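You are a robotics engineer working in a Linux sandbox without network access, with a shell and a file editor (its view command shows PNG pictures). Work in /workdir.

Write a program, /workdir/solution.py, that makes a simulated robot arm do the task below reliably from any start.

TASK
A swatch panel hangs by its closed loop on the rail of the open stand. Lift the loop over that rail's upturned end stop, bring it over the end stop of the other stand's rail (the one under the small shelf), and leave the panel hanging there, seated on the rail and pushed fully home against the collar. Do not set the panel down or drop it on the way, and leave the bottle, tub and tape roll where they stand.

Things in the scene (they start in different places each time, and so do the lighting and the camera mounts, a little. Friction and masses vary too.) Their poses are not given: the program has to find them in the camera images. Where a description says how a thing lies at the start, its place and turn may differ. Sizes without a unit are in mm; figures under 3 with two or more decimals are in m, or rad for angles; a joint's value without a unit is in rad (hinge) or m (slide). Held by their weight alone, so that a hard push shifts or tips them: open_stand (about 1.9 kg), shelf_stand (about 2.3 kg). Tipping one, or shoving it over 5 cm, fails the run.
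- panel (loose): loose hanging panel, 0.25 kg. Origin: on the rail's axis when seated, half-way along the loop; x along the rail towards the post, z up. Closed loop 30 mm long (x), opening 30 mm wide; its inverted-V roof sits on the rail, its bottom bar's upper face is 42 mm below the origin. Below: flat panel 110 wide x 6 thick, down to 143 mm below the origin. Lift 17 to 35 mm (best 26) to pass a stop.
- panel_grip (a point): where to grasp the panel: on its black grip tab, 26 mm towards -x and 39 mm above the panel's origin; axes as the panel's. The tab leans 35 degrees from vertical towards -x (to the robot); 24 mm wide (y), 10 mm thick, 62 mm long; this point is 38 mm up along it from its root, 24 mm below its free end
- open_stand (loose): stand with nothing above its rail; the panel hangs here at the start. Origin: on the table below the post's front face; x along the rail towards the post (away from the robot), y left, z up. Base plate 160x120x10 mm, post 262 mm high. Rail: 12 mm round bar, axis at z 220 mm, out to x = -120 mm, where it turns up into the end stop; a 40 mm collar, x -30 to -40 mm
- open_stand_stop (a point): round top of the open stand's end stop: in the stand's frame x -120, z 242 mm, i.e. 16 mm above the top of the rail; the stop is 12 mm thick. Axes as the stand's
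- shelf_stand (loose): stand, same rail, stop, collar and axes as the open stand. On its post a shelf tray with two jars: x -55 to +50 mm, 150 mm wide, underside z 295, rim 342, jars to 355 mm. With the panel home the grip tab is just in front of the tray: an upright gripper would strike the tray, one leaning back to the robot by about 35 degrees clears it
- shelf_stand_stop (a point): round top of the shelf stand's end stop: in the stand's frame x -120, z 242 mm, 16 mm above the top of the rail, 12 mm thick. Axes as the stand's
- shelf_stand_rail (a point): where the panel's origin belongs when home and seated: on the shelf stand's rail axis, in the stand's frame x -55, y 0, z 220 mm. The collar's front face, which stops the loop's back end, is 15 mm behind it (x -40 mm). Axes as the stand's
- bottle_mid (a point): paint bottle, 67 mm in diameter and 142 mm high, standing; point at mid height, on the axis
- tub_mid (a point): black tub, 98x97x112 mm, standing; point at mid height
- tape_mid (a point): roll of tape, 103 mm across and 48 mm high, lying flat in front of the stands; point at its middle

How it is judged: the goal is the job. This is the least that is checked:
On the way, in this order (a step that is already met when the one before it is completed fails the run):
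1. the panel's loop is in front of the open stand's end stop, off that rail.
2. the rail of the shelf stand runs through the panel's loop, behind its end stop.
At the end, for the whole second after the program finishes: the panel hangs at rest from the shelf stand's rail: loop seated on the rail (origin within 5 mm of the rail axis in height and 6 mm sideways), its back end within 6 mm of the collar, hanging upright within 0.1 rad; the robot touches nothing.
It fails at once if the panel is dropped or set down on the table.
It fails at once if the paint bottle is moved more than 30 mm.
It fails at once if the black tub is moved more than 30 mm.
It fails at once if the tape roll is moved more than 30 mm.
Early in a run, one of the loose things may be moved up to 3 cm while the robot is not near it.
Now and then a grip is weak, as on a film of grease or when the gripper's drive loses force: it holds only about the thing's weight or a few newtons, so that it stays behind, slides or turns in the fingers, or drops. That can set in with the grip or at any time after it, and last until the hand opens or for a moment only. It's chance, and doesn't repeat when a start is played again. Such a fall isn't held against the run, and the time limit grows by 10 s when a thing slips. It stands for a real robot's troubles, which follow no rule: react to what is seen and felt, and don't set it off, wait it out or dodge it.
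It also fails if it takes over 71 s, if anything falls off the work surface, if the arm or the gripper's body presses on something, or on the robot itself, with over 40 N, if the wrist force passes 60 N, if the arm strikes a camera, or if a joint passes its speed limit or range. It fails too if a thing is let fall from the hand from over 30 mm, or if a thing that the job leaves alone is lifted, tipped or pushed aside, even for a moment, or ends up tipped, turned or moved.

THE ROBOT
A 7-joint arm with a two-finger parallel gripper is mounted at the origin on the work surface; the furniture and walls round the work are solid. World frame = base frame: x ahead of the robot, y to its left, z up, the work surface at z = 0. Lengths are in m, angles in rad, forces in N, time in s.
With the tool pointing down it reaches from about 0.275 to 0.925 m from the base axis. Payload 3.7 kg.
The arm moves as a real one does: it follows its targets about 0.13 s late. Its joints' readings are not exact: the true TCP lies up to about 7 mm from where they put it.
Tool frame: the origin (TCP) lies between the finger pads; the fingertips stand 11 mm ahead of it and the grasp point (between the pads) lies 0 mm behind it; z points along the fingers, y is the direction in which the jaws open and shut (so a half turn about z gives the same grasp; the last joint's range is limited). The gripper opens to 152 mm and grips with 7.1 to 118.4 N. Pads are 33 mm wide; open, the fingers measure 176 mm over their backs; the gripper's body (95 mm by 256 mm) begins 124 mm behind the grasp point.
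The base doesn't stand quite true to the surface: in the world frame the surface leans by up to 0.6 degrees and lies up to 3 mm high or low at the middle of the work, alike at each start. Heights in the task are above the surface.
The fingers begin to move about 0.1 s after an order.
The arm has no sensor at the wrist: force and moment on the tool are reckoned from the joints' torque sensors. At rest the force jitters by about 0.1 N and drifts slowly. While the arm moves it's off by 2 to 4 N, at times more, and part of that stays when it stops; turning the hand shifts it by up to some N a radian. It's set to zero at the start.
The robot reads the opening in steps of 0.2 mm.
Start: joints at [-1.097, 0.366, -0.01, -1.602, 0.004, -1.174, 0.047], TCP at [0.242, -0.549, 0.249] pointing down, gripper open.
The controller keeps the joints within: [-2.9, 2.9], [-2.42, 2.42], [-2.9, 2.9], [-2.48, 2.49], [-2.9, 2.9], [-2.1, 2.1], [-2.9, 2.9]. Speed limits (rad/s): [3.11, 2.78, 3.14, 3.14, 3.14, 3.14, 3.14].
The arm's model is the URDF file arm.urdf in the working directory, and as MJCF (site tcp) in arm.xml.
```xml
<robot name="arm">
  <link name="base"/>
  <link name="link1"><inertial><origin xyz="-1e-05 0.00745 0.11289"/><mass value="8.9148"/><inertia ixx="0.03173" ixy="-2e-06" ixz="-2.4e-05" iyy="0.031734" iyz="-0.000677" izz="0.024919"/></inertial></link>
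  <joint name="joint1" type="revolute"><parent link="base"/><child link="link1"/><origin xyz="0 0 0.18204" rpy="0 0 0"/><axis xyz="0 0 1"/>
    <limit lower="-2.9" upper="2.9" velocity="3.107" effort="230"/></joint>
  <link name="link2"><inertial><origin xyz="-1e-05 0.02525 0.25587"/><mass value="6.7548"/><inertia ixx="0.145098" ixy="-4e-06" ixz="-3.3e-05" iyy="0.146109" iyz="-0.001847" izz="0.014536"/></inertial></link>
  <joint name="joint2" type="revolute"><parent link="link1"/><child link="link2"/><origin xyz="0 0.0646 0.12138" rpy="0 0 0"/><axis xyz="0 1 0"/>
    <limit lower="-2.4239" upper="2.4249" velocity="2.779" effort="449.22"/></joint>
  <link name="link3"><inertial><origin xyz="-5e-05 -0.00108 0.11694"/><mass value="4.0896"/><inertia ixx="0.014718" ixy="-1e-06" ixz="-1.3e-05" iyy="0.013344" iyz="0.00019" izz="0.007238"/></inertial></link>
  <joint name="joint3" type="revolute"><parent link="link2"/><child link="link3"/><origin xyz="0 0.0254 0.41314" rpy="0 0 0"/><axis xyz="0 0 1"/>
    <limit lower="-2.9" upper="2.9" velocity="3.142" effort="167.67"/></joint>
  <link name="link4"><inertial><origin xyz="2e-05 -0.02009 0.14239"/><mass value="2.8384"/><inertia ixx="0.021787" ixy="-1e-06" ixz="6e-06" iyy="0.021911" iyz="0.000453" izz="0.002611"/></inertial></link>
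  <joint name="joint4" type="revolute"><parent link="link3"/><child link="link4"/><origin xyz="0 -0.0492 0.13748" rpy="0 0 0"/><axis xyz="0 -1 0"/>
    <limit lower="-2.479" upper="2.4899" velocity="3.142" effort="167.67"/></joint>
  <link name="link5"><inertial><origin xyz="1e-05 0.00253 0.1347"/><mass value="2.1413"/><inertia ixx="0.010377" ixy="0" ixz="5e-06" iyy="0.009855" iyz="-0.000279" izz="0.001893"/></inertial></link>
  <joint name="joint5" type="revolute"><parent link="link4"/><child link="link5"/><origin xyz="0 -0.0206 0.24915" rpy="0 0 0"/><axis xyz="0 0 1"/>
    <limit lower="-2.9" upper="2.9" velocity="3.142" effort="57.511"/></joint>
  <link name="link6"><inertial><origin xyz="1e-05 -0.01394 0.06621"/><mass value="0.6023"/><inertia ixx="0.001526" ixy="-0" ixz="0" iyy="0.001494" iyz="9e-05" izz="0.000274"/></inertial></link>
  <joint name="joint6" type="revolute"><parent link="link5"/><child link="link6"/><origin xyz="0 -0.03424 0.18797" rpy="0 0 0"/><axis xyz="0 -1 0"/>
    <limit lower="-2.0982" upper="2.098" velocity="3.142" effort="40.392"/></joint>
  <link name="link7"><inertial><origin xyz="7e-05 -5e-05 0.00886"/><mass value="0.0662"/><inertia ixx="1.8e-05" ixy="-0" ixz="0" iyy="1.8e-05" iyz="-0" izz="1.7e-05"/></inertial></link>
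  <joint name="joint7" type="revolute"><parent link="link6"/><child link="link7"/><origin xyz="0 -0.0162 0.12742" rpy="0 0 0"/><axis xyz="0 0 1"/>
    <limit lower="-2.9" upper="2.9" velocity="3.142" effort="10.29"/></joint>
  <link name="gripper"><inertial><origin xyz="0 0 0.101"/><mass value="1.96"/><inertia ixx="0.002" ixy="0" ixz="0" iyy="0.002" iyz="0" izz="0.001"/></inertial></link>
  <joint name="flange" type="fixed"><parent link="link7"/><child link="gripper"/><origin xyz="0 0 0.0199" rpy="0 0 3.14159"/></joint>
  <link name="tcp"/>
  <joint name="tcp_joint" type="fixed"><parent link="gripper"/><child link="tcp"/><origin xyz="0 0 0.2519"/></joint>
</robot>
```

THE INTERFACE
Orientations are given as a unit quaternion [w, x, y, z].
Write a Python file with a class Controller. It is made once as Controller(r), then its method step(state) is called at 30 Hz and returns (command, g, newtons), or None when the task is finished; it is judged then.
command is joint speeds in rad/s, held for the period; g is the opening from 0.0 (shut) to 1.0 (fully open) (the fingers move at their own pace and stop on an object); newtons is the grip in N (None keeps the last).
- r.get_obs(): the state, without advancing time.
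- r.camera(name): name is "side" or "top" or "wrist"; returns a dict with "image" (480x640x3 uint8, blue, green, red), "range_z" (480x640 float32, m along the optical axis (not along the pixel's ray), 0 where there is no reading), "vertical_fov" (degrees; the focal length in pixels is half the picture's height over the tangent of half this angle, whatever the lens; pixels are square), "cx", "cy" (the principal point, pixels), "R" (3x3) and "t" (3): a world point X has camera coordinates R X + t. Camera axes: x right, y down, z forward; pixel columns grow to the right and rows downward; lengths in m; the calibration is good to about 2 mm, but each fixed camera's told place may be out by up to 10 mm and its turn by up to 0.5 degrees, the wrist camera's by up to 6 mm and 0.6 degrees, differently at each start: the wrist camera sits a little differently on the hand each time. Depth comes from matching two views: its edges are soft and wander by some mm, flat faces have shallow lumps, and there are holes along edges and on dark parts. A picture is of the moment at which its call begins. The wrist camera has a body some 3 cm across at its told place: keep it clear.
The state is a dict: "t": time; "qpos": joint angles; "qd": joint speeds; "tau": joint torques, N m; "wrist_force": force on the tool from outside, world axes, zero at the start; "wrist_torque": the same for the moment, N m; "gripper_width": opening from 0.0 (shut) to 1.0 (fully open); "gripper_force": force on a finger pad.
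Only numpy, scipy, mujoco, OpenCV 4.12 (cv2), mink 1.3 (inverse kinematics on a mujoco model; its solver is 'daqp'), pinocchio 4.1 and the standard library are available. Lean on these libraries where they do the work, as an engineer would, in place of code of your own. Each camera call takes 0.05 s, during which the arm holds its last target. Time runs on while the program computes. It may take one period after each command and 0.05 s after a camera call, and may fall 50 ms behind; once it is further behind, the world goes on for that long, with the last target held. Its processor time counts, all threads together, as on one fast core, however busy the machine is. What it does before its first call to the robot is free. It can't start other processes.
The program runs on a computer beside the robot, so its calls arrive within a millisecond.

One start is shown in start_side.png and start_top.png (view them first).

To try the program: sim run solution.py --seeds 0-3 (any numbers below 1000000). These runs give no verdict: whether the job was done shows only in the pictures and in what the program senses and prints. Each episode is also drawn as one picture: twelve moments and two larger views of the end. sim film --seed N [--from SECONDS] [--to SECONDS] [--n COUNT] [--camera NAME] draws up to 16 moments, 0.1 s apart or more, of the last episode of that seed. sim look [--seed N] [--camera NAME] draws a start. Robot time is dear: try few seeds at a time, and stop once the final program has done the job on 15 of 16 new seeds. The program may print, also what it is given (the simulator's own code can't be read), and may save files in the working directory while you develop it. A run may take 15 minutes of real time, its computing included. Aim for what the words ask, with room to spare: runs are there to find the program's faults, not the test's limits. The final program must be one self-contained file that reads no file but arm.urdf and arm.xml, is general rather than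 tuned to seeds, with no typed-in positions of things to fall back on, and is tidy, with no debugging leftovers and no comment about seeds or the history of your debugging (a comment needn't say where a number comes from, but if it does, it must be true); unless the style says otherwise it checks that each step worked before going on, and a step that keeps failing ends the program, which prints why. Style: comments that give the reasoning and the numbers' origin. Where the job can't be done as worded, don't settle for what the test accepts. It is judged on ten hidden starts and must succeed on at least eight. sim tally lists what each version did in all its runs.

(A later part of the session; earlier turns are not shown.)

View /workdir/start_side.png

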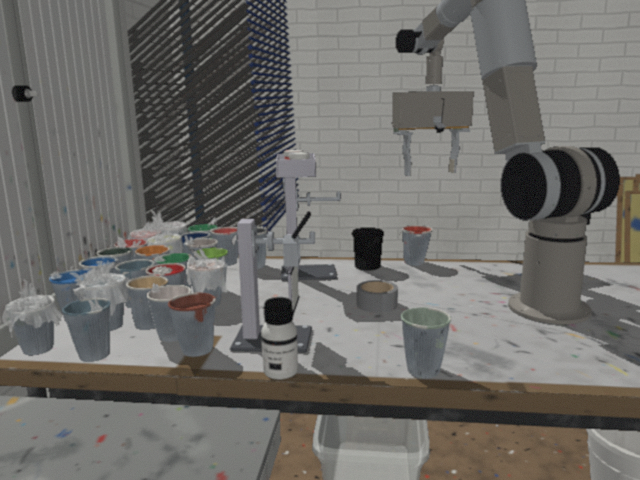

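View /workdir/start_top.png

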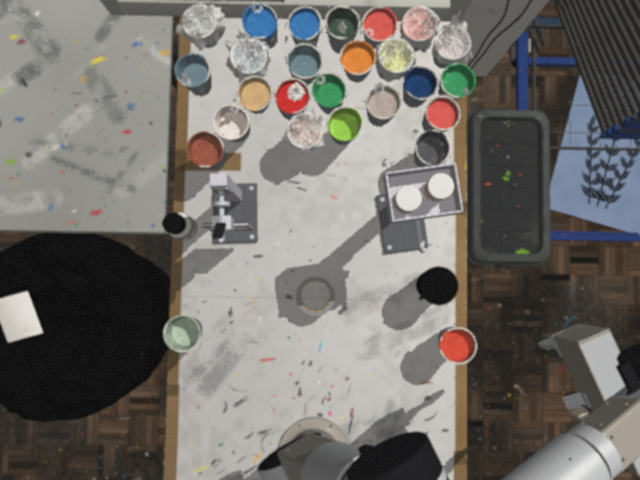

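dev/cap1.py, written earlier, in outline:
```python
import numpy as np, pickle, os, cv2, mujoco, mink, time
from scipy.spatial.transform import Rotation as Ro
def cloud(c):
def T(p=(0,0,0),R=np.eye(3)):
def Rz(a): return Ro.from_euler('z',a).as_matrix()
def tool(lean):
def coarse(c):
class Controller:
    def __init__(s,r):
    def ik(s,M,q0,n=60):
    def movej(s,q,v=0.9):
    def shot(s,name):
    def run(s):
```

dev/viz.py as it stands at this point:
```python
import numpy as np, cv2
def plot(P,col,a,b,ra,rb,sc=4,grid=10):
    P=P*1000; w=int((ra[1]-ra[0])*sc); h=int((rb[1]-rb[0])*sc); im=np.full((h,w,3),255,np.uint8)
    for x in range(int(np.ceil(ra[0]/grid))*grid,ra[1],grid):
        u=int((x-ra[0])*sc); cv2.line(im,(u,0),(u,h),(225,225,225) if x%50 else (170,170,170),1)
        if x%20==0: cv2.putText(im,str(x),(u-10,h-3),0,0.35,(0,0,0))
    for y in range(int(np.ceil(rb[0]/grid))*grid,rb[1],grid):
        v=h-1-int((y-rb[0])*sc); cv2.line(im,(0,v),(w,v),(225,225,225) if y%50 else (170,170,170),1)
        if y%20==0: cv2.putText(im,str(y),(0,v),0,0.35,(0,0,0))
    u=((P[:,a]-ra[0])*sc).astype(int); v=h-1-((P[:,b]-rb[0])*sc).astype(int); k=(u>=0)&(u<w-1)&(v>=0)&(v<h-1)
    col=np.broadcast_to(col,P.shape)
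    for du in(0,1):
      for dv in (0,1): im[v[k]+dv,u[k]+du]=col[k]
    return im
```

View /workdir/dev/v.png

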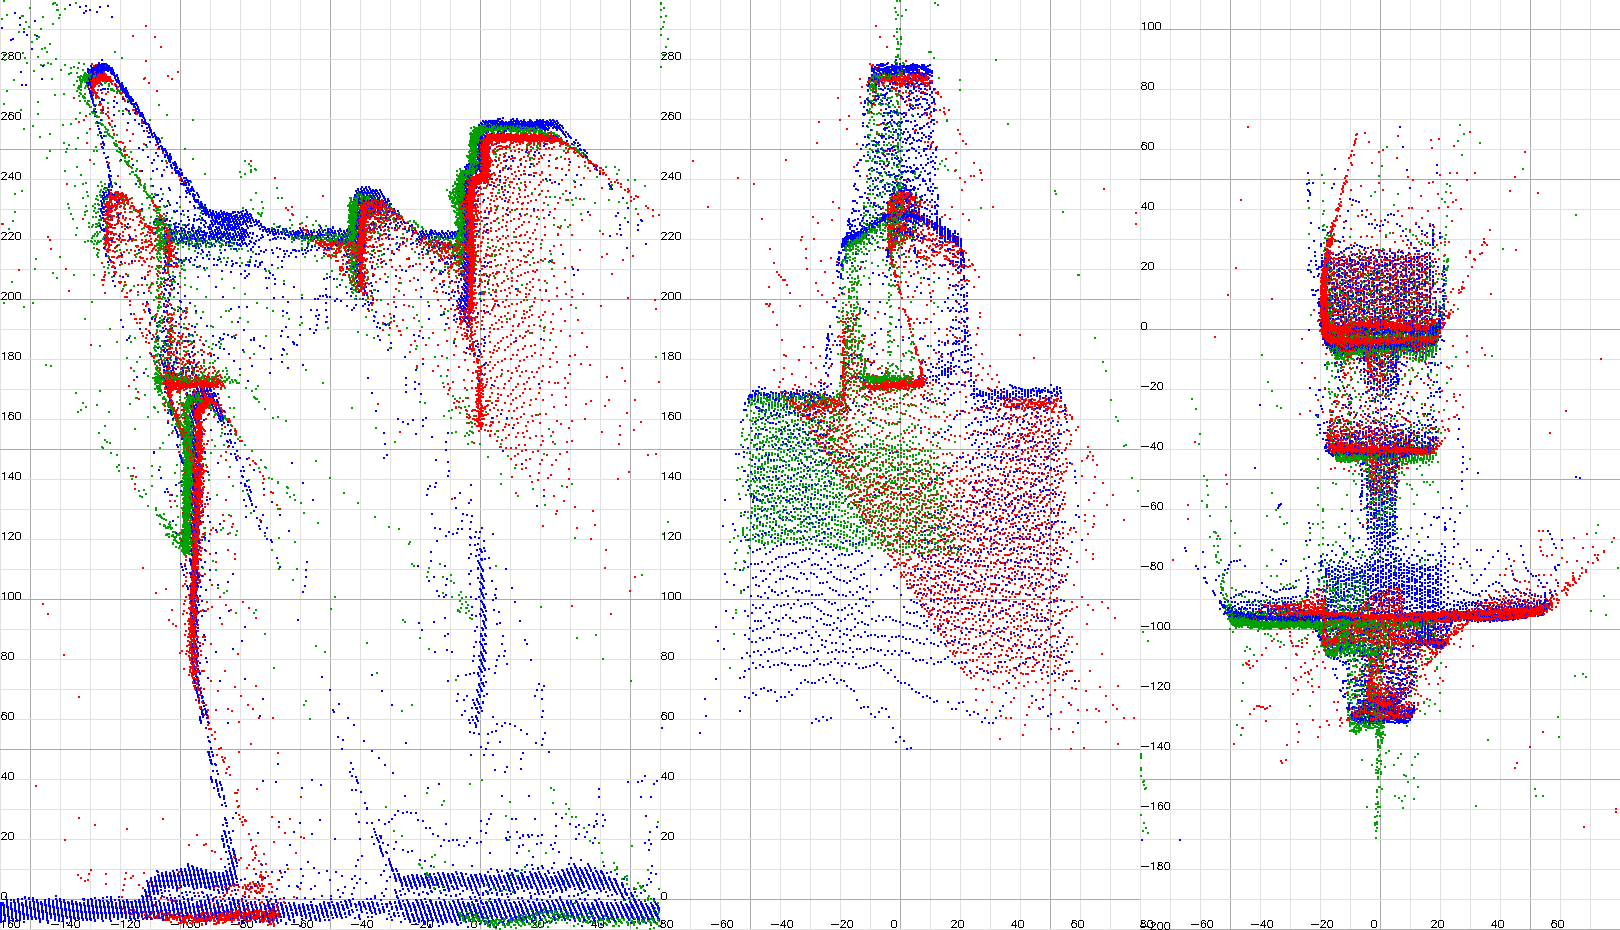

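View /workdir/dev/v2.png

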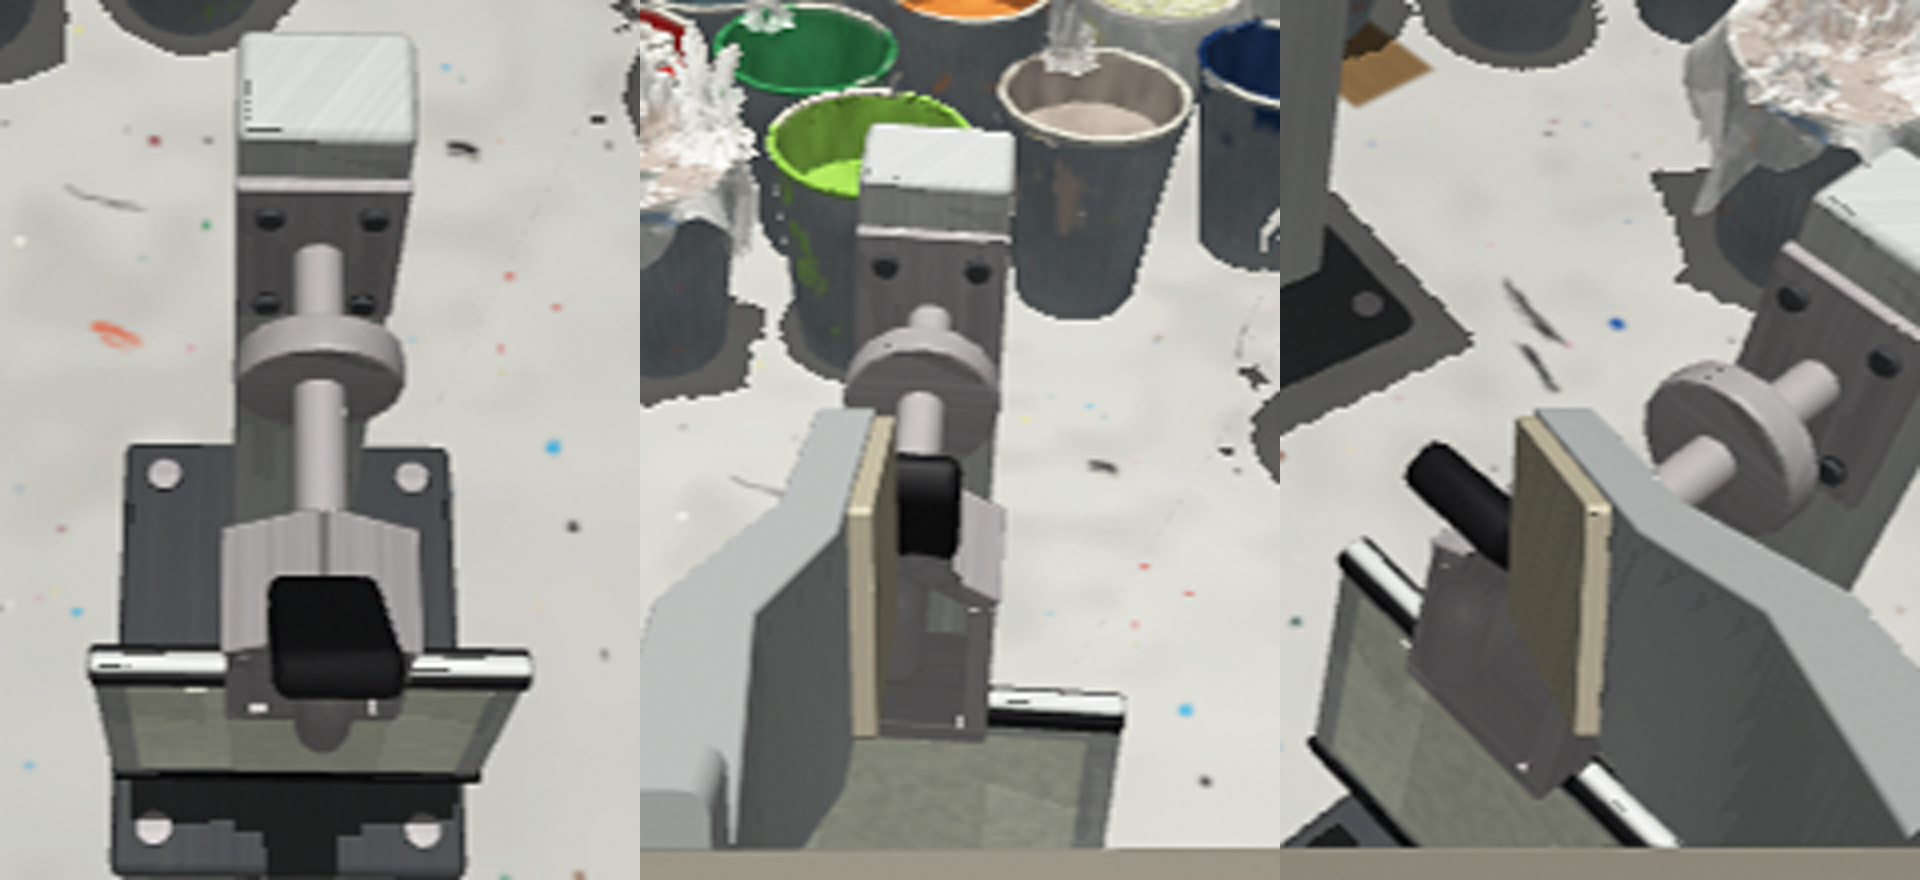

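```bash
cd /workdir/dev; cat > v3.py <<'E'
from cap1 import *; from viz import *
m=mujoco.MjModel.from_xml_path('../arm.xml'); D=mujoco.MjData(m)
def fk(q):
    D.qpos[:]=q; mujoco.mj_kinematics(m,D); return T(D.site_xpos[0],D.site_xmat[0].reshape(3,3))
rows=[]
for s in range(8):
    d=pickle.load(open(f'data/s{s}.pkl','rb')); c=d['wrist']; F=fk(d['state']['qpos'])
    W,ok=cloud(c); ok&=c['range_z']<0.3; L=(W[ok]-F[:3,3])@F[:3,:3]; col=c['image'][ok]//2
    if s<3:
        k=L[:,2]>-0.03
        rows.append(np.hstack([plot(L,col,1,2,(-130,130),(-130,30),3),plot(L,col,0,2,(-40,70),(-130,30),3),plot(L[k],col[k],1,0,(-120,120),(-80,80),3)]))
    k=(L[:,2]>-0.02)&(L[:,2]<0.003)
    a=L[k&(abs(L[:,0])<0.008)]; b=L[k&(abs(L[:,1])>0.06)]
    print(s,'inner',np.round([np.median(a[a[:,1]>0,1])*1e3,np.median(a[a[:,1]<0,1])*1e3],1),'top',np.round([np.percentile(b[b[:,1]>0,0],85)*1e3,np.percentile(b[b[:,1]<0,0],85)*1e3],1),'tip',np.round(np.percentile(L[L[:,2]>-0.01,2],90)*1e3,1))
    O,S=coarse(d['top']); W,ok=cloud(d['top']); P=W[ok&(W[...,2]>0.09)&(W[...,2]<0.17)]
    for F in (O,S):
        L=(P-F[:3,3])@F[:3,:3]; k=(abs(L[:,1])<0.065)&(L[:,0]<-0.14)&(L[:,0]>-0.3)
        if k.sum()>30: print('   clutter at',np.percentile(L[k,0],[95,99]),k.sum())
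cv2.imwrite('v.png',np.vstack(rows))
E
python v3.py
```

View /workdir/dev/v.png

```text
0 inner [ 78.1 -73.9] top [13.2 13. ] tip 17.3
1 inner [ 72.7 -78.9] top [14.6 14.2] tip 15.5
2 inner [ 77.9 -73.7] top [11.9 12.6] tip 16.5
3 inner [ 77.  -75.4] top [16.8 17.2] tip 13.2
4 inner [ 76.8 -74.7] top [18.6 17.8] tip 16.5
5 inner [ 78.7 -73.9] top [20.1 21.9] tip 17.0
   clutter at [-0.15162721 -0.14683271] 849
6 inner [ 78.9 -73.3] top [15.9 16.3] tip 14.7
7 inner [ 75.8 -76.2] top [15.9 15.1] tip 17.2
```

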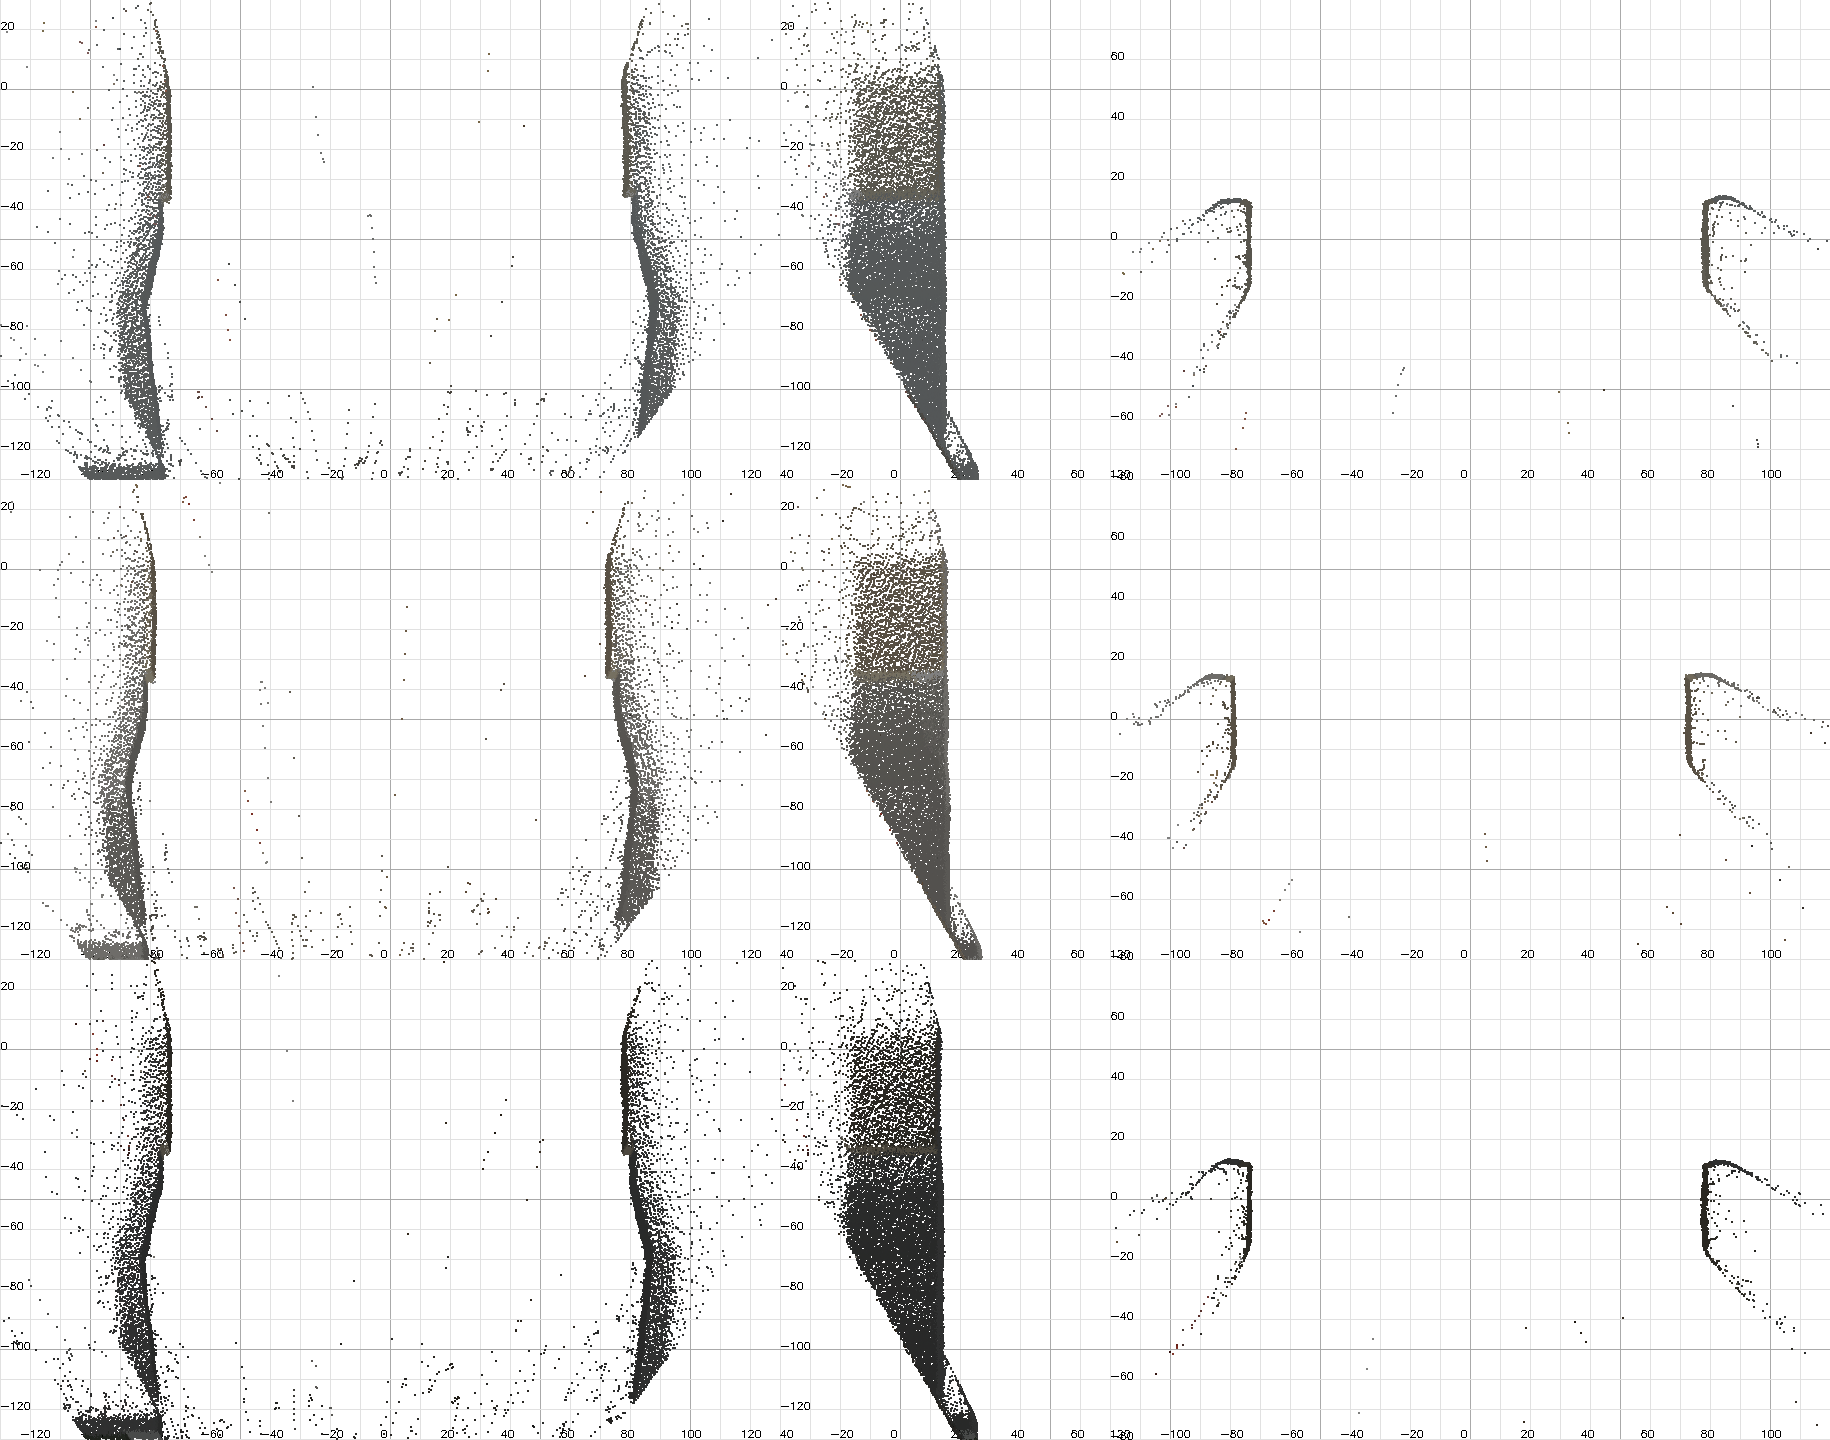

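```bash
cd /workdir; cat > solution.py <<'E'
"""Move a hanging swatch panel from the open stand's rail to the shelf stand's rail."""
import itertools
from typing import NamedTuple

import cv2
import mink
import mujoco
import numpy as np
from scipy.ndimage import uniform_filter1d
from scipy.spatial import cKDTree
from scipy.spatial.transform import Rotation

DT = 1 / 30
MM = 1e-3

RAIL_Z = 220 * MM
STOP_X = -120 * MM
HOME_X = -55 * MM
GRIP_POINT = np.array([-26, 0, 39]) * MM
TAB_LEAN = np.radians(35)
FULL_OPENING = 152 * MM
PAD_HALF_WIDTH = 16.5 * MM

HAND_LEAN = np.radians(30)
GRIP_FORCE = 60.0
APPROACH_OPENING = 70 * MM
LIFT = 26 * MM
OFF_X = -149 * MM
ON_X = -90 * MM
CARRY = np.array([-220, 0, 320]) * MM


class Failure(Exception):
    """A step that cannot be completed; the message says why."""


def pose(position=(0, 0, 0), rotvec=(0, 0, 0)):
    matrix = np.eye(4)
    matrix[:3, :3] = Rotation.from_rotvec(rotvec).as_matrix()
    matrix[:3, 3] = position
    return matrix


def inverse(matrix):
    return np.linalg.inv(matrix)


def transform(matrix, points):
    return points @ matrix[:3, :3].T + matrix[:3, 3]


def rotvec_of(matrix):
    return Rotation.from_matrix(matrix[:3, :3]).as_rotvec()


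def leaning_hand(position):
    return pose(position, (0, -HAND_LEAN, 0)) @ pose(rotvec=(np.pi, 0, 0))


SPACING = 1 * MM


def ticks(low, high):
    count = max(1, round((high - low) / SPACING))
    return low + (np.arange(count) + 0.5) * (high - low) / count


def box(x, y, z, frame=np.eye(4)):
    bounds = np.array([x, y, z]) * MM
    faces = []
    for axis, side in itertools.product(range(3), range(2)):
        axes = [bounds[k, side:side + 1] if k == axis else ticks(*bounds[k]) for k in range(3)]
        points = np.stack(np.meshgrid(*axes), -1).reshape(-1, 3)
        normal = frame[:3, axis] * (2 * side - 1)
        faces.append(np.c_[transform(frame, points), np.tile(normal, (len(points), 1))])
    return np.vstack(faces)


def lathe(profile, frame):
    """Surface of revolution about the frame's x axis from (x, radius) corners in mm."""
    rings = []
    for a, b in itertools.pairwise(np.array(profile) * MM):
        length = np.linalg.norm(b - a)
        dx, dr = (b - a) / length
        for s in ticks(0, length):
            x, radius = a + s * np.array([dx, dr])
            angle = ticks(0, 2 * np.pi * radius) / radius
            out = np.c_[np.zeros_like(angle), np.cos(angle), np.sin(angle)]
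            points, normals = out * radius + (x, 0, 0), out * dx - (dr, 0, 0)
            rings.append(np.c_[transform(frame, points), normals @ frame[:3, :3].T])
    return np.vstack(rings)


def stand_surface(with_shelf):
    parts = [
        box((0, 30), (-20, 20), (100, 295 if with_shelf else 262)),
        box((-4, 0), (-20, 20), (195, 245)),
        lathe([(-120, 6), (-40, 6), (-40, 20), (-30, 20), (-30, 6), (-4, 6)],
              pose((0, 0, RAIL_Z))),
        lathe([(-6, 0), (-5.2, 3), (-3, 5.2), (0, 6), (16, 6), (19, 5.2), (21.2, 3), (22, 0)],
              pose((STOP_X, 0, RAIL_Z), (0, -np.pi / 2, 0))),
    ]
    if with_shelf:
        parts += [box((-55, -52), (-75, 75), (295, 342)),
                  box((-52, 50), (-75, -72), (295, 342)),
                  box((-52, 50), (72, 75), (295, 342))]
    return np.vstack(parts)


def panel_surface():
    ridge, slope = (0, 0, 12.5 * MM), np.radians(25)
    return np.vstack([
        box((-15, 15), (0, 22), (-5, 0), pose(ridge, (-slope, 0, 0))),
        box((-15, 15), (-22, 0), (-5, 0), pose(ridge, (slope, 0, 0))),
        box((-15, 15), (15, 20), (-47, 3)),
        box((-15, 15), (-20, -15), (-47, 3)),
        box((-15, 15), (-15, 15), (-47, -42)),
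        box((-3, 3), (-55, 55), (-143, -47)),
        box((-5, 5), (-12, 12), (-38, 24), pose(GRIP_POINT, (0, -TAB_LEAN, 0))),
    ])


class View(NamedTuple):
    points: np.ndarray
    eye: np.ndarray


def depth_view(shot, window):
    depth = shot["range_z"]
    valid = depth > 0
    kernel = np.ones((window, window), np.uint8)
    spread = cv2.dilate(depth, kernel) - cv2.erode(np.where(valid, depth, np.inf), kernel)
    rows, columns = np.nonzero(valid & (spread < 20 * MM))
    focal = depth.shape[0] / 2 / np.tan(np.radians(shot["vertical_fov"]) / 2)
    rays = np.c_[(columns - shot["cx"]) / focal, (rows - shot["cy"]) / focal, np.ones(len(rows))]
    R, t = np.asarray(shot["R"]), np.asarray(shot["t"])
    return View((rays * depth[rows, columns, None] - t) @ R, -t @ R)


def thin_out(points, count):
    return points[np.random.default_rng(0).permutation(len(points))[:count]]


def within(points, low, high):
    return np.all((points > low) & (points < high), axis=1)


def grid(pivot, x=(0,), y=(0,), z=(0,), pitch=(0,), yaw=(0,)):
    return [pose(pivot + np.array(c[:3]), (0, *c[3:])) @ pose(-pivot)
            for c in itertools.product(x, y, z, pitch, yaw)]


class Fit(NamedTuple):
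    pose: np.ndarray
    inliers: np.ndarray


def fit_surface(surface, view, guess, pivot, sigma, offsets=None):
    eye = transform(inverse(guess), view.eye)
    facing = np.einsum("ij,ij->i", eye - surface[:, :3], surface[:, 3:]) > 0
    model, normals = surface[facing, :3], surface[facing, 3:]
    tree = cKDTree(model, balanced_tree=False, compact_nodes=False)

    def near(frame, margin):
        local = transform(inverse(frame), view.points)
        return view.points[within(local, model.min(0) - margin, model.max(0) + margin)]

    if offsets is not None:
        sample = thin_out(near(guess, 40 * MM), 300)
        trials = np.array([transform(inverse(guess @ o), sample) for o in offsets])
        distance = tree.query(trials, eps=0.5, distance_upper_bound=10 * MM)[0]
        guess = guess @ offsets[np.argmin(np.minimum(distance, 10 * MM).sum(1))]

    points = near(guess, 15 * MM)
    sample = thin_out(points, 4000)
    stiffness = np.diag((4 * MM / np.array(sigma)) ** 2)
    change, frame = np.zeros(6), guess
    for gate in np.r_[np.geomspace(12, 3, 10), np.full(6, 3)] * MM:
        local = transform(inverse(frame), sample)
        distance, index = tree.query(local, distance_upper_bound=gate)
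        hit = np.isfinite(distance)
        local, distance, index = local[hit], distance[hit], index[hit]
        error, direction = local - model[index], normals[index]
        residual = np.einsum("ij,ij->i", error, direction)
        beyond = distance ** 2 - residual ** 2 > SPACING ** 2
        direction[beyond] = error[beyond] / distance[beyond, None]
        residual[beyond] = distance[beyond]
        jacobian = np.c_[direction, np.cross(local - pivot, direction)]
        weighted = jacobian.T * (1 - (distance / gate) ** 2) ** 2
        change += np.linalg.solve(weighted @ jacobian + stiffness,
                                  weighted @ residual - stiffness @ change)
        frame = guess @ pose(pivot + change[:3], change[3:]) @ pose(-pivot)
    local = transform(inverse(frame), points)
    return Fit(frame, local[np.isfinite(tree.query(local, distance_upper_bound=2 * MM)[0])])


def find_stands(view):
    points = view.points[within(view.points, (0.35, -0.45, 0.2), (0.95, 0.45, 0.37))]

    def cluster(candidates, radius, name):
        if len(candidates) < 100:
            raise Failure(f"the top camera does not see the {name}")
        flat = candidates[:, :2]
        return flat[np.linalg.norm(flat - np.median(flat, 0), axis=1) < radius]

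    tray = cluster(points[points[:, 2] > 0.315], 0.11, "shelf stand")
    centre, _, degrees = cv2.minAreaRect(tray.astype(np.float32))
    shelf = pose((*centre, 0), (0, 0, np.radians((degrees + 45) % 90 - 45)))
    own = within(transform(inverse(shelf), points), (-0.15, -0.095, 0), (0.08, 0.095, 1))
    rest = cluster(points[~own], 0.12, "open stand")
    middle = rest.mean(0)
    along = np.linalg.svd(rest - middle, full_matrices=False)[2][0]
    along *= np.sign(along[0])
    origin = middle + along * (np.percentile((rest - middle) @ along, 99) - 30 * MM)
    return pose((*origin, 0), (0, 0, np.arctan2(along[1], along[0]))), shelf


def camera_offset(points):
    """points in tool frame"""
    pads = points[within(points, (-0.03, -0.095, -0.025), (0.03, 0.095, 0.0))]
    faces = pads[np.abs(pads[:, 0]) < 8 * MM, 1]
    left, right = faces[faces > 0.06], faces[faces < -0.06]
    if min(len(left), len(right)) < 50:
        raise Failure("the wrist camera does not see both finger pads")
    edge = np.percentile(pads[:, 0], 95)
    return np.array([PAD_HALF_WIDTH - edge, -(np.median(left) + np.median(right)) / 2, 0])


class Arm:
    def __init__(self):
        self.model = mujoco.MjModel.from_xml_path("arm.xml")
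        self.config = mink.Configuration(self.model)
        self.reach = mink.FrameTask("tcp", "site", position_cost=1.0, orientation_cost=0.1)
        self.posture = mink.PostureTask(self.model, cost=[0, 0, 2e-3, 0, 0, 0, 0], gain=0.03)
        self.posture.set_target(np.zeros(7))
        self.limits = [mink.ConfigurationLimit(self.model, min_distance_from_limits=0.03)]

    def forward(self, q):
        self.config.update(q)
        return self.config.get_transform_frame_to_world("tcp", "site").as_matrix()

    def solve(self, target, q):
        self.config.update(q)
        self.reach.set_target(mink.SE3.from_matrix(target))
        for _ in range(2):
            step = mink.solve_ik(self.config, [self.reach, self.posture], 1.0, "daqp",
                                 damping=1e-6, limits=self.limits)
            self.config.integrate_inplace(step, 1.0)
        return self.config.q.copy()


def path(waypoints, speed, ramp=0.4, turn_speed=0.8):
    base = waypoints[0]
    corners = np.array([np.r_[w[:3, 3], rotvec_of(inverse(base) @ w)] for w in waypoints])
    legs = np.diff(corners, axis=0)
    times = np.r_[0, np.cumsum(np.maximum(np.linalg.norm(legs[:, :3], axis=1) / speed,
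                                          np.linalg.norm(legs[:, 3:], axis=1) / turn_speed) + 1e-6)]
    width = 2 * round(ramp / DT / 4) + 1
    clock = np.arange(-width + 1, np.ceil(times[-1] / DT) + width) * DT
    samples = np.column_stack([np.interp(clock, times, c) for c in corners.T])
    for _ in range(2):
        samples = uniform_filter1d(samples, width, axis=0, mode="nearest")
    for sample in samples[1:]:
        target = base @ pose(rotvec=sample[3:])
        target[:3, 3] = sample[:3]
        yield target


class Stand:
    def __init__(self, name, frame, surface):
        self.name, self.frame, self.surface = name, frame, surface
        self.clutter_x = -np.inf


RAIL_MIDDLE = np.array([-80 * MM, 0, RAIL_Z])
GRASP = leaning_hand(GRIP_POINT)


class Controller:
    def __init__(self, robot):
        self.arm = Arm()
        self.panel = panel_surface()
        self.surfaces = stand_surface(False), stand_surface(True)
        self.stand_search = grid(RAIL_MIDDLE, x=np.arange(-48, 49, 8) * MM,
                                 y=np.arange(-48, 49, 8) * MM, yaw=(-0.12, 0, 0.12))
        self.rail_search = grid(np.zeros(3), x=np.arange(-30, 31, 3) * MM)
        self.slip_search = grid(GRIP_POINT, x=np.arange(-12, 25, 6) * MM,
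                                z=np.arange(-30, 7, 6) * MM, pitch=np.arange(-0.2, 0.51, 0.1))
        self.robot = robot
        self.state = None
        self.q = None
        self.opening = FULL_OPENING
        self.job = self.run()

    def step(self, state):
        self.state = state
        if self.q is None:
            self.q = np.array(state["qpos"])
        try:
            speeds = next(self.job)
        except StopIteration:
            return None
        except Failure as failure:
            print(f"Stopped at {state['t']:.1f} s: {failure}")
            return None
        self.q = self.q + speeds * DT
        return speeds, self.opening / FULL_OPENING, GRIP_FORCE

    def say(self, text):
        print(f"{self.state['t']:5.1f} s  {text}")

    def hand(self):
        return self.arm.forward(self.state["qpos"])

    def wait(self, seconds):
        for _ in range(round(seconds / DT)):
            yield np.zeros(7)

    def move(self, waypoints, speed, ramp=0.4):
        for target in path([self.arm.forward(self.q), *waypoints], speed, ramp):
            speeds = (self.arm.solve(target, self.q) - self.q) / DT
            yield speeds / max(1, np.abs(speeds).max() / 2.0)
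        yield from self.wait(0.35)

    def look(self):
        view, hand = depth_view(self.robot.camera("wrist"), 5), self.hand()
        shift = hand[:3, :3] @ self.offset
        points = view.points + shift
        local = transform(inverse(hand), points)
        gap = self.state["gripper_width"] * FULL_OPENING / 2
        finger = (np.abs(local[:, 0]) < 22 * MM) & (np.abs(local[:, 1]) > gap - 1.5 * MM) & (local[:, 2] < 18 * MM)
        keep = ~finger & (local[:, 2] > -40 * MM) & within(points, (0, -0.6, 0.06), (1.0, 0.6, 0.45))
        return View(points[keep], view.eye + shift)

    def locate(self, stand, view, search=False):
        fit = fit_surface(stand.surface, view, stand.frame, RAIL_MIDDLE,
                          (0.02, 0.02, 0.02, 0.005, 0.005, 0.1), self.stand_search if search else None)
        self.say(f"{stand.name} {len(fit.inliers)} moved {np.round(transform(inverse(stand.frame) @ fit.pose, RAIL_MIDDLE)*1e3 - RAIL_MIDDLE*1e3, 1)} rot {np.round(rotvec_of(fit.pose), 3)}")
        stand.frame = fit.pose

    def hanging_panel(self, stand, view):
        fit = fit_surface(self.panel, view, stand.frame @ pose(RAIL_MIDDLE), np.zeros(3),
                          (0.02, 0.005, 0.005, 0.05, 0.05, 0.05), self.rail_search)
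        rel = inverse(stand.frame) @ fit.pose
        self.say(f"hanging {len(fit.inliers)} {np.round(rel[:3,3]*1e3,1)} {np.round(rotvec_of(rel),3)}")
        return fit.pose

    def held_panel(self, view, stand):
        hand = self.hand()
        fit = fit_surface(self.panel, view, hand @ self.held, GRIP_POINT,
                          (0.01, 0.002, 0.01, 0.005, 0.1, 0.005))
        self.held = inverse(hand) @ fit.pose
        rel = inverse(stand.frame) @ fit.pose; g = GRASP @ self.held
        self.say(f"held {len(fit.inliers)} {np.round(g[:3,3]*1e3,1)} {np.round(rotvec_of(g),3)} on stand {np.round(rel[:3,3]*1e3,1)} {np.round(rotvec_of(rel),3)}")

    def hand_for(self, stand, position, pitch=0.0):
        return stand.frame @ pose(position, (0, pitch, 0)) @ inverse(self.held)

    def run(self):
        frames = find_stands(depth_view(self.robot.camera("top"), 1))
        source = Stand("open stand", frames[0], self.surfaces[0])
        target = Stand("shelf stand", frames[1], self.surfaces[1])
        hand = self.hand()
        self.offset = camera_offset(transform(inverse(hand), depth_view(self.robot.camera("wrist"), 3).points))
        self.say(f"offset {self.offset*1e3}")
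        view_pose = source.frame @ leaning_hand((-0.19, 0, 0.33))
        up = pose((0, 0, 0.16)) @ hand
        over = pose((-0.03, 0, 0.08)) @ view_pose
        yield from self.move([up, over, view_pose], 0.35, 0.8)
        view = self.look(); self.locate(source, view, True); panel = self.hanging_panel(source, view)
        self.opening = APPROACH_OPENING
        yield from self.move([panel @ GRASP @ pose((0, 0, -0.05))], 0.15)
        view = self.look(); self.locate(source, view); panel = self.hanging_panel(source, view)
        yield from self.move([panel @ GRASP], 0.08)
        self.held = inverse(self.hand()) @ panel
        self.opening = 0
        yield from self.wait(1.0)
        self.say(f"width {self.state['gripper_width']*152:.1f} force {self.state['gripper_force']:.1f}")
        view = self.look(); self.locate(source, view); self.held_panel(view, source)
        x = (inverse(source.frame) @ panel)[0, 3]
        yield from self.move([self.hand_for(source, (x, 0, RAIL_Z + LIFT))], 0.05)
        view = self.look(); self.locate(source, view); self.held_panel(view, source)
        yield from self.move([self.hand_for(source, (OFF_X, 0, RAIL_Z + LIFT))], 0.04)
        view = self.look(); self.locate(source, view); self.held_panel(view, source)
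        a, b = self.hand_for(source, CARRY), self.hand_for(target, CARRY)
        corner = (a if a[0, 3] > b[0, 3] else b).copy(); corner[0, 3] = min(a[0, 3], b[0, 3])
        yield from self.move([self.hand_for(source, (OFF_X, 0, CARRY[2])), a, corner, b], 0.2, 0.6)
        view = self.look(); self.locate(target, view, True); self.held_panel(view, target)
        yield from self.move([self.hand_for(target, (OFF_X - 0.003, 0, CARRY[2])), self.hand_for(target, (OFF_X - 0.003, 0, RAIL_Z + LIFT))], 0.12)
        view = self.look(); self.locate(target, view); self.held_panel(view, target)
        yield from self.move([self.hand_for(target, (OFF_X, 0, RAIL_Z + LIFT))], 0.04)
        yield from self.move([self.hand_for(target, (ON_X, 0, RAIL_Z + LIFT))], 0.04)
        view = self.look(); self.locate(target, view); self.held_panel(view, target)
        yield from self.move([self.hand_for(target, (ON_X, 0, RAIL_Z + 0.004)), self.hand_for(target, (HOME_X - 0.006, 0, RAIL_Z + 0.004))], 0.05)
        view = self.look(); self.locate(target, view); self.held_panel(view, target)
        self.say("push")
        yield from self.move([self.hand_for(target, (HOME_X + 0.0015, 0, RAIL_Z + 0.003))], 0.006)
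        view = self.look(); self.locate(target, view); self.held_panel(view, target)
        yield from self.move([self.hand_for(target, (HOME_X, 0, RAIL_Z))], 0.006)
        self.say("release")
        self.opening = APPROACH_OPENING
        yield from self.wait(0.8)
        yield from self.move([self.hand() @ pose((0, 0, -0.05)), target.frame @ leaning_hand((-0.16, 0, 0.31))], 0.1)
        for _ in range(2):
            view = self.look(); self.locate(target, view); self.hanging_panel(target, view)
            yield from self.wait(0.4)
E
cat > dev/rec.py <<'E'
# development wrapper: runs solution.py and records what it sensed
import sys, pickle, importlib.util, numpy as np
spec=importlib.util.spec_from_file_location('solution','/workdir/solution.py'); S=importlib.util.module_from_spec(spec); spec.loader.exec_module(S)
class R:
    def __init__(s,r,o): s.r=r; s.o=o
    def camera(s,n):
        c=s.r.camera(n); s.o.shots.append((n,c,s.o.c.state)); return c
    def get_obs(s): return s.r.get_obs()
class Controller:
    def __init__(s,r): s.shots=[]; s.log=[]; s.c=S.Controller(R(r,s))
    def step(s,st):
        try: out=s.c.step(st)
        except Exception:
            import traceback; print(traceback.format_exc()); out=None
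        s.log.append((st,s.c.q.copy()))
        if out is None:
            n='/workdir/dev/data/r_%05d.pkl'%(abs(s.shots[0][1]['t'][0])*1e6%1e5); print('saved',n)
            pickle.dump(dict(shots=s.shots,log=s.log),open(n,'wb'))
        return out
E
cat > dev/t1.py <<'E'
import sys,os,pickle,time; sys.path.insert(0,'/workdir'); os.chdir('/workdir')
from solution import *
np.set_printoptions(precision=3,suppress=True,linewidth=170)
c=Controller(None)
for s in range(8):
    d=pickle.load(open(f'dev/data/s{s}.pkl','rb')); h=c.arm.forward(d['state']['qpos'])
    O,S_=find_stands(depth_view(d['top'],1))
    print(s,camera_offset(transform(inverse(h),depth_view(d['wrist'],3).points))*1e3,O[:2,3],rotvec_of(O)[2].round(3),S_[:2,3],rotvec_of(S_)[2].round(3))
d=pickle.load(open('dev/data/w_-0.117.pkl','rb'))
class R:
    def camera(s,n): return s.c
c.robot=R(); c.offset=np.zeros(3)
for n,cam,st in d['shots'][1:]:
    c.robot.c=cam; c.state=st; print(n); t=time.time(); v=c.look()
    stand=Stand(n,d['O'] if n[0]=='o' else d['S'],c.surfaces[n[0]=='s']); c.locate(stand,v,True)
    if n[0]=='o': c.hanging_panel(stand,v)
    print('   t',time.time()-t)
# reach
q0=d['log'][0][0]['qpos']
for x in (0.55,0.73):
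  for y in (-0.3,0,0.3):
    for yaw in (-0.22,0.22):
        F=pose((x,y,0),(0,0,yaw)); q=q0.copy(); h=c.arm.forward(q); vp=F@leaning_hand((-0.19,0,0.33)); Q=[q];E=[]
        for wp,sp,r in (([pose((0,0,0.16))@h,pose((-0.03,0,0.08))@vp,vp],0.35,0.8),([F@pose(p)@GRASP for p in((-0.09,0,0.22),(OFF_X,0,0.246),(OFF_X,0,0.32),CARRY)],0.1,0.4)):
            for tg in path([c.arm.forward(q)]+wp,sp,r):
                q=c.arm.solve(tg,q); Q.append(q); E.append(np.linalg.norm(c.arm.forward(q)[:3,3]-tg[:3,3]))
        Q=np.array(Q); print(x,y,yaw,'v',(abs(np.diff(Q,axis=0)).max()*30).round(2),'err',round(max(E)*1e3,2),Q.min(0)[[1,3]],Q.max(0)[5].round(2),q)
E
python dev/t1.py
```

```text
0 [ 2.509 -2.248  0.   ] [0.668 0.126] -0.157 [ 0.678 -0.107] 0.082
1 [1.468 3.069 0.   ] [ 0.711 -0.038] 0.135 [0.661 0.135] -0.038
2 [ 3.618 -2.146  0.   ] [0.597 0.062] -0.151 [ 0.688 -0.132] -0.138
3 [-1.202 -0.854  0.   ] [ 0.576 -0.117] 0.027 [0.606 0.155] -0.107
4 [-2.58  -1.089  0.   ] [0.683 0.077] -0.158 [ 0.667 -0.092] -0.074
5 [-5.444 -2.409  0.   ] [ 0.624 -0.234] -0.057 [0.717 0.094] -0.139
6 [-0.35  -2.856  0.   ] [0.658 0.109] -0.068 [ 0.716 -0.136] -0.061
7 [-0.166  0.227  0.   ] [ 0.632 -0.037] -0.087 [0.608 0.173] 0.109
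o35
  3.0 s  o35 3218 moved [-0.8  1.6 -3.4] rot [ 0.001  0.    -0.004]
  3.0 s  hanging 2567 [-89.7  -1.2 220.4] [0.013 0.019 0.024]
   t 0.620758056640625
o35_2
  3.0 s  o35_2 3172 moved [-0.9  1.2 -3.4] rot [ 0.002  0.    -0.003]
  3.0 s  hanging 2643 [-89.5   0.1 220.3] [0.01  0.021 0.02 ]
   t 0.3554041385650635
o65
  6.8 s  o65 1944 moved [-2.7 -0.5 -4.6] rot [0.    0.002 0.041]
  6.8 s  hanging 2298 [-89.9   1.6 220.1] [ 0.02   0.024 -0.022]
   t 0.280825138092041
oside
 10.4 s  oside 4339 moved [ 0.5  1.6 -7. ] rot [0.003 0.008 0.024]
 10.4 s  hanging 2433 [-89.3  -1.  220.7] [ 0.008  0.029 -0.011]
   t 0.2931945323944092
o35b
 12.7 s  o35b 3008 moved [-0.4  1.4 -3.6] rot [0.002 0.001 0.009]
 12.7 s  hanging 2861 [-90.   -0.3 220.2] [0.014 0.014 0.016]
   t 0.2679331302642822
s35
 15.9 s  s35 15748 moved [18.5 -4.3 -0.4] rot [ 0.007  0.003 -0.112]
   t 0.3740813732147217
s65
 19.9 s  s65 7534 moved [18.5 -4.2  1.3] rot [ 0.     0.002 -0.11 ]
   t 0.25864553451538086
0.55 -0.3 -0.22 v 0.66 err 0.0 [-0.349 -2.206] -0.59 [-0.891 -0.349 -0.032 -2.142  0.389 -0.972 -0.863]
0.55 -0.3 0.22 v 0.91 err 0.0 [-0.021 -1.958] -0.93 [-1.218  0.005 -0.015 -1.854  0.548 -1.264 -1.618]
0.55 0 -0.22 v 0.84 err 0.0 [-0.602 -2.439] -0.57 [ 0.695 -0.55   0.079 -2.336 -0.442 -1.092  1.142]
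0.55 0 0.22 v 0.59 err 0.0 [-0.539 -2.334] -0.61 [-0.397 -0.539 -0.053 -2.228  0.333 -1.053 -0.776]
0.55 0.3 -0.22 v 1.2 err 0.01 [-0.534 -2.119] -0.87 [ 1.325 -0.001  0.018 -1.981 -0.563 -1.215  1.778]
0.55 0.3 0.22 v 0.92 err 0.01 [-0.591 -2.322] -0.55 [ 1.101 -0.358  0.038 -2.251 -0.485 -0.971  1.14 ]
0.73 -0.3 -0.22 v 0.58 err 0.0 [-0.099 -1.987] -0.53 [-0.511 -0.099 -0.008 -1.987  0.215 -0.761 -0.418]
0.73 -0.3 0.22 v 0.75 err 0.0 [ 0.108 -1.734] -0.85 [-0.877  0.148 -0.009 -1.698  0.526 -1.102 -1.301]
0.73 0 -0.22 v 0.84 err 0.0 [-0.256 -2.158] -0.5 [ 0.386 -0.194  0.014 -2.135 -0.411 -0.805  0.847]
0.73 0 0.22 v 0.57 err 0.0 [-0.195 -2.068] -0.54 [-0.211 -0.19  -0.014 -2.051  0.294 -0.822 -0.596]
0.73 0.3 -0.22 v 0.96 err 0.0 [-0.299 -1.986] -0.78 [ 0.97   0.146  0.008 -1.821 -0.57  -1.045  1.457]
0.73 0.3 0.22 v 0.85 err 0.0 [-0.306 -2.051] -0.49 [ 0.672 -0.101  0.006 -2.051 -0.333 -0.742  0.653]
```

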